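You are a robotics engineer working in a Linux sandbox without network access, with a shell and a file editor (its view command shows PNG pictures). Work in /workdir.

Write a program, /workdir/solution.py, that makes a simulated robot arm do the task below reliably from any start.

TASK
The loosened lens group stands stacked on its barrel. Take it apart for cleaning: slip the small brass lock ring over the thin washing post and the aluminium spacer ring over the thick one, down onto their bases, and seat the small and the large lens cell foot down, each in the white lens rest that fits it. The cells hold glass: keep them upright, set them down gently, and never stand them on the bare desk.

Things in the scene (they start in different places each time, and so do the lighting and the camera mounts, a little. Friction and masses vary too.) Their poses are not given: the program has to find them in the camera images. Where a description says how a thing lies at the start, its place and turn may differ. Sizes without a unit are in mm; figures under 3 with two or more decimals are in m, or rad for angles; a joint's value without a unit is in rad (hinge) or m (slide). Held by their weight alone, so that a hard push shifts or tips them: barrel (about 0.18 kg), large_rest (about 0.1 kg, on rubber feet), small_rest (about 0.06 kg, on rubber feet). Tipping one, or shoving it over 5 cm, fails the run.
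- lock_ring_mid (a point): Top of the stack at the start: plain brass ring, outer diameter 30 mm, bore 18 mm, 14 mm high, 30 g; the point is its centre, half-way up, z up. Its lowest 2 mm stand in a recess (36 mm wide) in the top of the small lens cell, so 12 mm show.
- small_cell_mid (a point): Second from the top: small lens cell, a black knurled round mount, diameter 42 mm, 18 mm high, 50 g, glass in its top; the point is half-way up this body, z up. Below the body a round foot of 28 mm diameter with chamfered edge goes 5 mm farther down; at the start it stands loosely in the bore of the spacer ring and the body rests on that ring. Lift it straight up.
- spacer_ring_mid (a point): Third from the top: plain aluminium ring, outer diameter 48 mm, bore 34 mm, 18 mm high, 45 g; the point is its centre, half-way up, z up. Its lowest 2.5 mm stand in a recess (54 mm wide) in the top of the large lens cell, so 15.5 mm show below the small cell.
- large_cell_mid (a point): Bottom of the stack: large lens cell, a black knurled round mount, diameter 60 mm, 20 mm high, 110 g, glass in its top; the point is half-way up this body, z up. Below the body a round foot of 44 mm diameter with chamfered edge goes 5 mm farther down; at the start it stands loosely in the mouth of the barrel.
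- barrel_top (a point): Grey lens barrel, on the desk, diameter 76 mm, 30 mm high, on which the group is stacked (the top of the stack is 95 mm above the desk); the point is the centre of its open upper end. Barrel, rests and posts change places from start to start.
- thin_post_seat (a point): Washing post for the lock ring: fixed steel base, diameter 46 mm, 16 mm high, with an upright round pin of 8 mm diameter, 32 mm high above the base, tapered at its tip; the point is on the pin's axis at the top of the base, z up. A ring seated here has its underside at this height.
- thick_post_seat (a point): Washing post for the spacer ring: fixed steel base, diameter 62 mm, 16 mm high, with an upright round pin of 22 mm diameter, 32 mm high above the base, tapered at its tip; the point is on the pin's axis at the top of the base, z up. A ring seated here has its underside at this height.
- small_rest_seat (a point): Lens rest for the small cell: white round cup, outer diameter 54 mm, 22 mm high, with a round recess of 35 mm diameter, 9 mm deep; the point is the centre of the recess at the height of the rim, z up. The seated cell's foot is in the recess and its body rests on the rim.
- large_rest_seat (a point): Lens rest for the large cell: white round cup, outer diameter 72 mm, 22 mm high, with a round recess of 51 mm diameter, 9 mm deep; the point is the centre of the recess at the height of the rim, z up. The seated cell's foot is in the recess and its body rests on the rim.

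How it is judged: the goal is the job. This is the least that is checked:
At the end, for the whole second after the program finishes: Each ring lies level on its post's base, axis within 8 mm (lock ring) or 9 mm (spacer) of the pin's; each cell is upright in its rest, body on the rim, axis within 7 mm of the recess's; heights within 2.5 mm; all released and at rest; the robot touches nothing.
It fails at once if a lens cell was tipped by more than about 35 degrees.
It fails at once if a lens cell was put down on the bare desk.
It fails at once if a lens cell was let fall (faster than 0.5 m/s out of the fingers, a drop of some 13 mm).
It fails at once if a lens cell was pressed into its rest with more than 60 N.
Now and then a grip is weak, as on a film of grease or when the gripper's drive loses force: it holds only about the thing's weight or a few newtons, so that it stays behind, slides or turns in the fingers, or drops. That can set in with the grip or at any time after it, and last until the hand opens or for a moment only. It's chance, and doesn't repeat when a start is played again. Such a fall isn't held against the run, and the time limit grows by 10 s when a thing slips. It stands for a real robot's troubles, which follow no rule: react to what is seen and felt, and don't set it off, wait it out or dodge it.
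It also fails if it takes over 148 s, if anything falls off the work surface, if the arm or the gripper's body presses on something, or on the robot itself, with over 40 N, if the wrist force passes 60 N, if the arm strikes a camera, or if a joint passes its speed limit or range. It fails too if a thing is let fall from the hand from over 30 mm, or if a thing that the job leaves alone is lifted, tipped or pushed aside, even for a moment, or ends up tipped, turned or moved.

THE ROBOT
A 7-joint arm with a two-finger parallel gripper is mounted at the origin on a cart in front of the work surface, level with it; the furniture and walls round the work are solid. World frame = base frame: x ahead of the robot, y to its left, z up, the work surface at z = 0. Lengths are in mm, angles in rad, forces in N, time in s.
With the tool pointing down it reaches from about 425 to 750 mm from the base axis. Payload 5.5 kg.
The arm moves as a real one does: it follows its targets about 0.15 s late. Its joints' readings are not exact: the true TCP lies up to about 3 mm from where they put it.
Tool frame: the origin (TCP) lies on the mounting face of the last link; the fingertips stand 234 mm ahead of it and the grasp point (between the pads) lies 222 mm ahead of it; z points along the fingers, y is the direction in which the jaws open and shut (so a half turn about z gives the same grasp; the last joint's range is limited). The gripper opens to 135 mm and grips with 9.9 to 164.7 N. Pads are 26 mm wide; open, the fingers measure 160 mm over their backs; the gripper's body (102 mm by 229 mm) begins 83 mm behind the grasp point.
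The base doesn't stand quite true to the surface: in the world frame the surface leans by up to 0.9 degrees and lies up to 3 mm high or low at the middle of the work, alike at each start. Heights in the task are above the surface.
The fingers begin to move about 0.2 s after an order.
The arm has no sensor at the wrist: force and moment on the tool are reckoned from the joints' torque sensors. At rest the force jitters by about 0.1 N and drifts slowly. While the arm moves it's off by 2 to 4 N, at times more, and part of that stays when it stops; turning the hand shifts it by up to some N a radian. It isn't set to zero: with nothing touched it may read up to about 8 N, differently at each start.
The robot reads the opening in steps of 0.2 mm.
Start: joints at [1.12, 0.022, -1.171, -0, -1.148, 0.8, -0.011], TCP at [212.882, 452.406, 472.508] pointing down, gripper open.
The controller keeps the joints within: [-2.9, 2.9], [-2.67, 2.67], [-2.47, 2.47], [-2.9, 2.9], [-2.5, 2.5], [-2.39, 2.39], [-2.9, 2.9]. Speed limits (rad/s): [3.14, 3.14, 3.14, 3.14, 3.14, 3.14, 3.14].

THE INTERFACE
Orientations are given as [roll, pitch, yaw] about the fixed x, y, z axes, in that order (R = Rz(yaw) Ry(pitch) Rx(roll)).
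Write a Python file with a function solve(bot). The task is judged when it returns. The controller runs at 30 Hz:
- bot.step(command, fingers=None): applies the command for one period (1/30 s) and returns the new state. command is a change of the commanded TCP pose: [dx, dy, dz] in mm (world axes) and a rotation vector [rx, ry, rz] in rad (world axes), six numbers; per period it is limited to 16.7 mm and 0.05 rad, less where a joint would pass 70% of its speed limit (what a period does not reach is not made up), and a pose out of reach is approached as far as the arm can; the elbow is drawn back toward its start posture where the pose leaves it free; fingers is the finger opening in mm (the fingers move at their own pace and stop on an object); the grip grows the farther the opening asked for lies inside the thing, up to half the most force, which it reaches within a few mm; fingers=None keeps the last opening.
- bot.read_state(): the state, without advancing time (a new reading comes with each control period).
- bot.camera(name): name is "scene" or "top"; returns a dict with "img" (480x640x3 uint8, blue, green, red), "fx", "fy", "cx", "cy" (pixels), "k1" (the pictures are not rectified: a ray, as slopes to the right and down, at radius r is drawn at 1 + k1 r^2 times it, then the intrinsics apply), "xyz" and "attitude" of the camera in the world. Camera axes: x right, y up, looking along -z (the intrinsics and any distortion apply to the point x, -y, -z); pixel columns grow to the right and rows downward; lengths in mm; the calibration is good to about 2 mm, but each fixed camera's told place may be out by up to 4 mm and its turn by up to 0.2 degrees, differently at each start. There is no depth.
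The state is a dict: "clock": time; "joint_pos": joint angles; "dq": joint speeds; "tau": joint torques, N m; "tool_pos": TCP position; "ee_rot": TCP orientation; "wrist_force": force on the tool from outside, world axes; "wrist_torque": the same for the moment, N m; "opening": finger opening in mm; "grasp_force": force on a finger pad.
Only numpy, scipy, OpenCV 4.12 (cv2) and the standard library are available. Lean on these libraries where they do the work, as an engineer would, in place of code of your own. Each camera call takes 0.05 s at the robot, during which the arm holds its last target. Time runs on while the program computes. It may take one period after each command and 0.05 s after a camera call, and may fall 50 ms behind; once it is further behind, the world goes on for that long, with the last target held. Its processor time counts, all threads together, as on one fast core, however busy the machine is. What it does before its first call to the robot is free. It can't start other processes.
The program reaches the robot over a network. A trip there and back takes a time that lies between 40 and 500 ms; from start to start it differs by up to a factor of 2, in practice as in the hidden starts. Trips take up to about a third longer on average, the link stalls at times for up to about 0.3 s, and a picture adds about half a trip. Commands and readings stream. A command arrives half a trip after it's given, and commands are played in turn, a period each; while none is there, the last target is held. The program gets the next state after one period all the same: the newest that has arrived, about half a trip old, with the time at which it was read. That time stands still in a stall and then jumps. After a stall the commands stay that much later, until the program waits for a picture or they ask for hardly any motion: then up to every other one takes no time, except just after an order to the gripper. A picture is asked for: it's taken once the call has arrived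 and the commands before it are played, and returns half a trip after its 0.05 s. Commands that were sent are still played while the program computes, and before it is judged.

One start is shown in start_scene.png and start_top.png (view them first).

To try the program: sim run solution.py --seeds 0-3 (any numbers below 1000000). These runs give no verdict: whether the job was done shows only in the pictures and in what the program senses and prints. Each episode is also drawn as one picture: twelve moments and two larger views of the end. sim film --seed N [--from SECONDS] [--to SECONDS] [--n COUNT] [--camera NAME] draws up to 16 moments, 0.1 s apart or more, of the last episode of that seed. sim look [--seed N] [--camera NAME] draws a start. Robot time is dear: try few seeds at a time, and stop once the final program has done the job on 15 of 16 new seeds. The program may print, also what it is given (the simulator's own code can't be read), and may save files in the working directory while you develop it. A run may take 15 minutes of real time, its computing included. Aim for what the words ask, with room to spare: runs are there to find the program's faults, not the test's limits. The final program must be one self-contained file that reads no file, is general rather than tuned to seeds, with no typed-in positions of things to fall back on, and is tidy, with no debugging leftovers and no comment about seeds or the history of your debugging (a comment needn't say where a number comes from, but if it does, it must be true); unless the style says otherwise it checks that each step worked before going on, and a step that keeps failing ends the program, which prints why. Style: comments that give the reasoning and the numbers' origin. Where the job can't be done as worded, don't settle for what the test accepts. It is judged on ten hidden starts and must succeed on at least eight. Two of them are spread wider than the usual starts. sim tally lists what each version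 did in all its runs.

```bash
cd /workdir; ls -la; sim --help; sim run --help; sim look --help; nproc; python3 -V
```

View /workdir/start_scene.png

View /workdir/start_top.png

```text
total 860
drwxr-xr-x  3 agent agent   4096 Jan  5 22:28 .
drwxr-xr-x 23 root  root    4096 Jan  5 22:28 ..
drwxr-xr-x  2 agent agent   4096 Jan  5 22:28 pics
-rw-r--r--  1 agent agent 391871 Jan  1  1970 start_scene.png
-rw-r--r--  1 agent agent 471057 Jan  1  1970 start_top.png
usage: sim [-h] {run,look,film,tally} ...

positional arguments:
  {run,look,film,tally}

options:
  -h, --help            show this help message and exit
usage: sim run [-h] [--seeds SEEDS] [--film] program

positional arguments:
  program

options:
  -h, --help     show this help message and exit
  --seeds SEEDS
  --film
usage: sim look [-h] [--seed SEED] [--camera CAMERA]

options:
  -h, --help       show this help message and exit
  --seed SEED
  --camera CAMERA
4
Python 3.13.15
```

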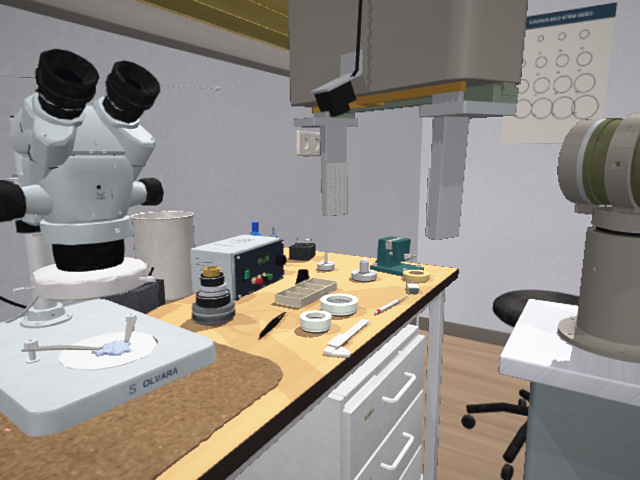

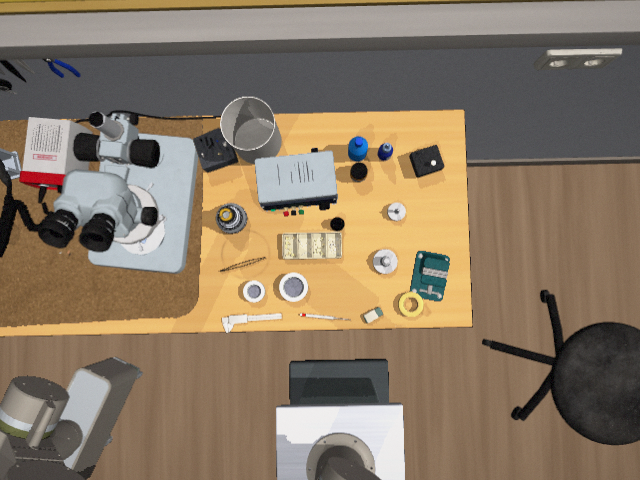

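```bash
cd /workdir; mkdir -p data; cat > grab.py <<'E'
import pickle,time,os,numpy as np
def solve(bot):
    s=bot.read_state()
    d={n:[bot.camera(n) for _ in range(2)] for n in ("scene","top")}
    d['s']=s
    k=len(os.listdir('/workdir/data'))
    print(s)
    for n in ("scene","top"): print({a:b for a,b in d[n][0].items() if a!='img'})
    print(bot.read_state()['clock'])
    pickle.dump(d,open('/workdir/data/g_%.3f.pkl'%d['top'][0]['xyz'][0],'wb'))
E
time sim run grab.py --seeds 0-3; ls data pics; sim look --seed 5; sim tally
```

```text
seed 0: ran (2.22 s)
  peaks (forces smoothed over 0.04 s; joint_speed as a share of its limit): {'wrist_N': 0.05, 'joint_speed': 0.0}
  printed:
    {'clock': 0.0, 'joint_pos': array([ 1.11958575e+00,  2.29671650e-02, -1.17154055e+00,  8.27114173e-05,
           -1.14815677e+00,  8.00161627e-01, -1.13672825e-02]), 'dq': array([-0.00094538, -0.00036826, -0.00106393, -0.00036709,  0.00130545,
            0.00252259,  0.00026355]), 'tau': array([ 8.05752229e-03, -5.31934564e+01,  4.01111635e+01, -1.63527253e+00,
            5.32959180e+00,  5.32890514e-01,  9.39646756e-02]), 'tool_pos': array([212.85005331, 452.37894024, 471.98205061]), 'ee_rot': array([ 3.14150171e+00, -1.23250578e-03, -2.01060912e+00]), 'wrist_force': array([ 1.31001093,  1.24757181, -2.00865125]), 'wrist_torque': array([ 0.27569772, -0.15158836,  0.08479651]), 'grasp_force': 0.0, 'opening': 135.09}
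    {'fx': 454.91479821121254, 'fy': 454.91479821121254, 'cx': 321.29696127936023, 'cy': 240.4092125308952, 'k1': 0.034849923449908636, 'xyz': array([ 55.73884544, 848.61992902, 278.00503186]), 'attitude': array([ 1.37683151,  0.01283075, -2.61649642])}
    {'fx': 558.989837690347, 'fy': 558.989837690347, 'cx': 332.54487444863037, 'cy': 240.14469434216727, 'k1': -0.00845452203201288, 'xyz': array([ 487.38190592,   49.7660505 , 1400.97548266]), 'attitude': array([ 0.06974542, -0.01170571, -1.56663546])}
    0.85
seed 1: ran (2.07 s)
  peaks (forces smoothed over 0.04 s; joint_speed as a share of its limit): {'wrist_N': 0.04, 'joint_speed': 0.0}
  printed:
    {'clock': 0.0, 'joint_pos': array([ 1.11960669e+00,  2.29863571e-02, -1.17156976e+00,  6.18661253e-05,
           -1.14815086e+00,  8.00217019e-01, -1.14086755e-02]), 'dq': array([-7.75404084e-04,  6.34247006e-05,  1.15378598e-03,  6.38506354e-04,
            1.45136025e-03,  1.64026453e-03,  5.96572151e-04]), 'tau': array([ 3.32398232e-02, -5.20694903e+01,  4.01532515e+01, -1.53772753e+00,
            6.52331810e+00, -4.47797579e-01,  1.13647330e-01]), 'tool_pos': array([212.84245158, 452.37325682, 471.95895772]), 'ee_rot': array([ 3.14151993e+00, -1.33059113e-03, -2.01055447e+00]), 'wrist_force': array([-0.16515949, -2.09503118, -0.54239416]), 'wrist_torque': array([-0.01752255, -0.03269746,  0.10941432]), 'grasp_force': 0.0, 'opening': 135.09}
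    {'fx': 454.91479821121254, 'fy': 454.91479821121254, 'cx': 321.29696127936023, 'cy': 240.4092125308952, 'k1': 0.034849923449908636, 'xyz': array([ 71.08370672, 866.46466107, 282.27722626]), 'attitude': array([ 1.36723092, -0.00862902, -2.5825376 ])}
    {'fx': 558.989837690347, 'fy': 558.989837690347, 'cx': 332.54487444863037, 'cy': 240.14469434216727, 'k1': -0.00845452203201288, 'xyz': array([ 489.60660952,   38.292127  , 1398.17411556]), 'attitude': array([ 0.04533159, -0.01694983, -1.59006385])}
    0.725
seed 2: ran (2.2 s)
  peaks (forces smoothed over 0.04 s; joint_speed as a share of its limit): {'wrist_N': 0.05, 'joint_speed': 0.0}
  printed:
    {'clock': 0.0, 'joint_pos': array([ 1.11963488e+00,  2.29870739e-02, -1.17155629e+00,  8.07585353e-05,
           -1.14817364e+00,  8.00233820e-01, -1.13947190e-02]), 'dq': array([ 0.00094163,  0.00052721,  0.00059535, -0.00121452,  0.00130787,
            0.00104715,  0.00023726]), 'tau': array([-2.77377759e-01, -5.31507527e+01,  4.06241288e+01, -1.67410557e+00,
            6.14779633e+00, -1.16659222e-01,  6.74740491e-03]), 'tool_pos': array([212.82146269, 452.37494589, 471.96274109]), 'ee_rot': array([ 3.14150207e+00, -1.35722275e-03, -2.01053327e+00]), 'wrist_force': array([-0.10930279, -0.05370355, -1.96479718]), 'wrist_torque': array([-0.07569557, -0.12924943,  0.00586116]), 'grasp_force': 0.0, 'opening': 135.09}
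    {'fx': 454.91479821121254, 'fy': 454.91479821121254, 'cx': 321.29696127936023, 'cy': 240.4092125308952, 'k1': 0.034849923449908636, 'xyz': array([ 51.80812447, 846.81405294, 288.63365449]), 'attitude': array([ 1.36302705, -0.01613999, -2.59495778])}
    {'fx': 558.989837690347, 'fy': 558.989837690347, 'cx': 332.54487444863037, 'cy': 240.14469434216727, 'k1': -0.00845452203201288, 'xyz': array([ 474.36062169,   31.99018788, 1425.00792073]), 'attitude': array([ 0.06623608, -0.00564475, -1.59987186])}
    0.85
seed 3: ran (1.93 s)
  peaks (forces smoothed over 0.04 s; joint_speed as a share of its limit): {'wrist_N': 0.04, 'joint_speed': 0.0}
  printed:
    {'clock': 0.0, 'joint_pos': array([ 1.11961457e+00,  2.29833058e-02, -1.17157720e+00,  7.83786450e-05,
           -1.14812267e+00,  8.00205985e-01, -1.13881155e-02]), 'dq': array([ 3.34869392e-04,  7.56623477e-04, -3.30645723e-04, -9.43871995e-04,
            7.44704093e-04,  5.06662405e-05,  8.56687648e-05]), 'tau': array([ 2.60501098e-02, -5.17159442e+01,  3.89019997e+01, -1.58941933e+00,
            5.53548990e+00,  8.77839224e-02,  2.07306042e-02]), 'tool_pos': array([212.83819535, 452.3845961 , 471.95932777]), 'ee_rot': array([ 3.14150500e+00, -1.29559602e-03, -2.01056107e+00]), 'wrist_force': array([0.8642154 , 0.59687803, 1.25332917]), 'wrist_torque': array([-0.00465734, -0.02626163,  0.00917285]), 'grasp_force': 0.0, 'opening': 135.09}
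    {'fx': 454.91479821121254, 'fy': 454.91479821121254, 'cx': 321.29696127936023, 'cy': 240.4092125308952, 'k1': 0.034849923449908636, 'xyz': array([ 60.74576636, 858.07856267, 292.56239486]), 'attitude': array([ 1.37489545, -0.0351052 , -2.58751453])}
    {'fx': 558.989837690347, 'fy': 558.989837690347, 'cx': 332.54487444863037, 'cy': 240.14469434216727, 'k1': -0.00845452203201288, 'xyz': array([ 489.80203923,   31.39250151, 1420.21632635]), 'attitude': array([ 0.05290168, -0.00562872, -1.58337392])}
    0.6
4 run
data:
g_474.361.pkl
g_487.382.pkl
g_489.607.pkl
g_489.802.pkl

pics:
picture: /workdir/pics/look_1.png
version 1, grab.py: 4 runs, on seeds 0-3; peak wrist force 0 N, highest fall 0 mm, largest shift of a thing to be left alone 0 mm
The program as it stands hasn't run.

real	0m10.384s
user	0m0.027s
sys	0m0.012s
```

```bash
cd /workdir; sim run grab.py --seeds 4-19 > g.log; python3 - <<'E'
import re,os,pickle,cv2,numpy as np
t=open('g.log').read()
xs=[float(x) for x in re.findall(r"'fx': 558.*?array\(\[\s*([-\d.e+]+)",t)]
xs=[487.382,489.607,474.361,489.802]+xs
for i,x in enumerate(xs): os.rename('data/g_%.3f.pkl'%x,'data/s%d.pkl'%i)
D=[pickle.load(open('data/s%d.pkl'%i,'rb')) for i in range(20)]
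ims=[cv2.resize(d['top'][0]['img'][90:360,160:520],None,fx=1.3,fy=1.3,interpolation=cv2.INTER_CUBIC) for d in D]
cv2.imwrite('m_top.png',np.vstack([np.hstack(ims[i:i+4]) for i in range(0,20,4)]))
ims=[cv2.resize(d['scene'][0]['img'][190:400,130:490],None,fx=1.3,fy=1.3,interpolation=cv2.INTER_CUBIC) for d in D]
cv2.imwrite('m_sc.png',np.vstack([np.hstack(ims[i:i+4]) for i in range(0,20,4)]))
d=D[0]
print((d['top'][0]['img'].astype(float)-d['top'][1]['img']).std())
cv2.imwrite('z_top.png',cv2.resize(d['top'][0]['img'][170:340,200:460],None,fx=6,fy=6,interpolation=cv2.INTER_CUBIC))
cv2.imwrite('z_sc.png',cv2.resize(d['scene'][0]['img'][220:370,180:440],None,fx=6,fy=6,interpolation=cv2.INTER_CUBIC))
E
```

View /workdir/m_top.png

View /workdir/m_sc.png

View /workdir/z_top.png

View /workdir/z_sc.png

View /workdir/pics/look_1.png

```text
2.5047417445737756
```

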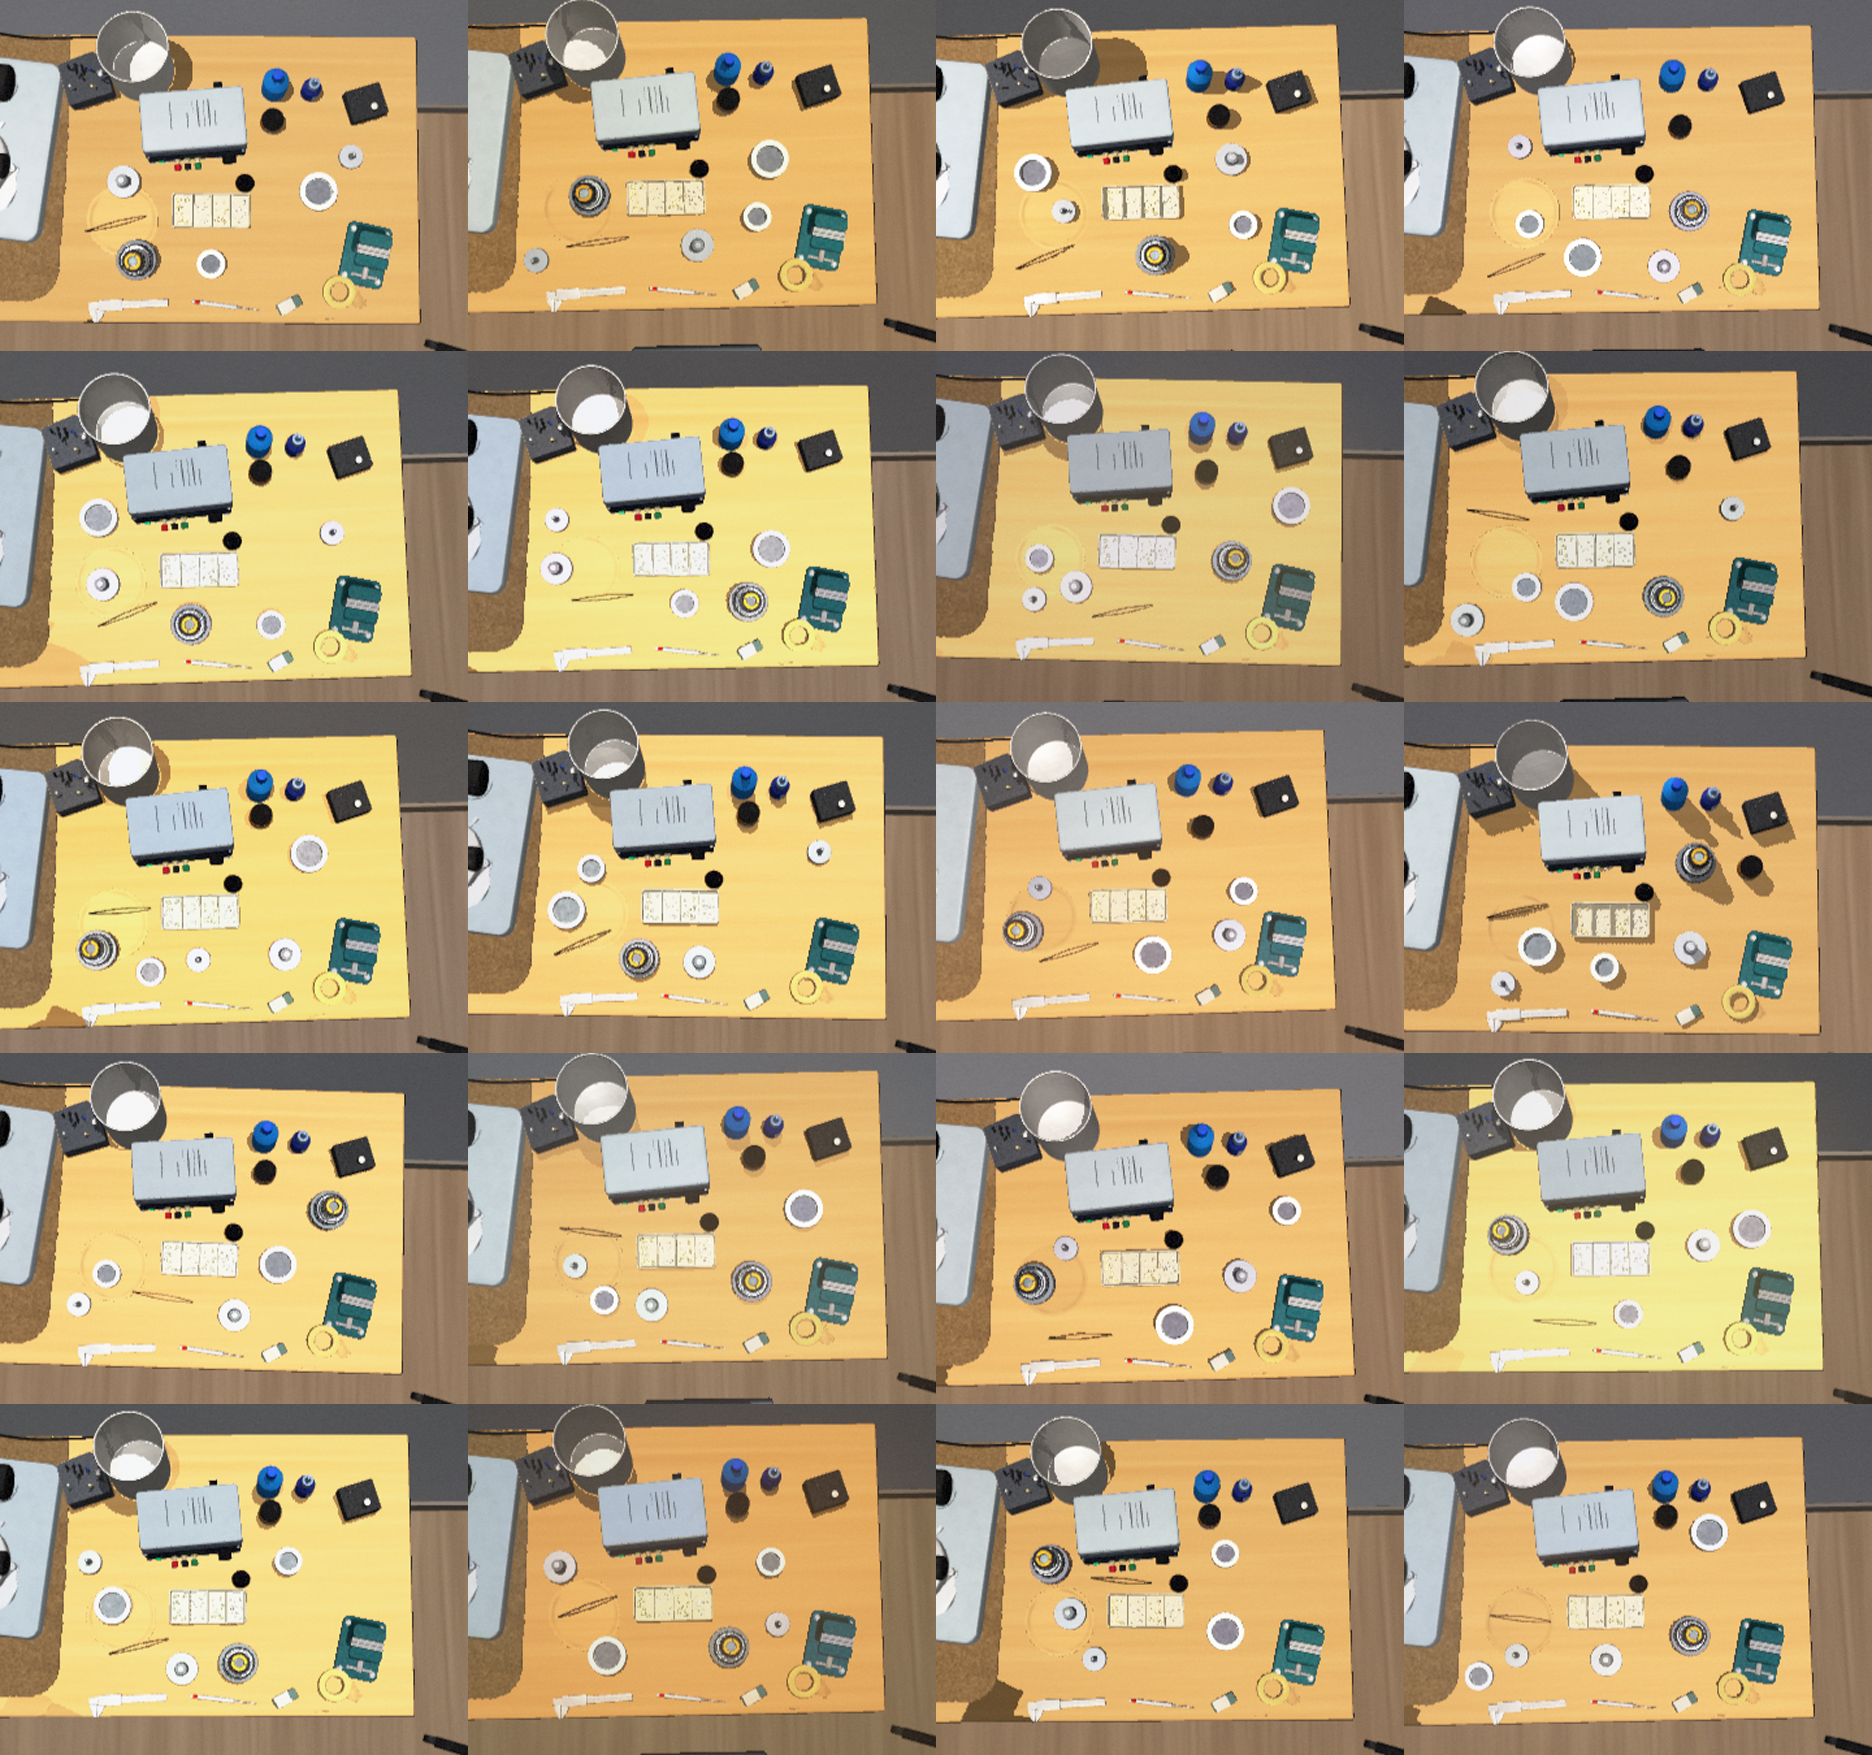

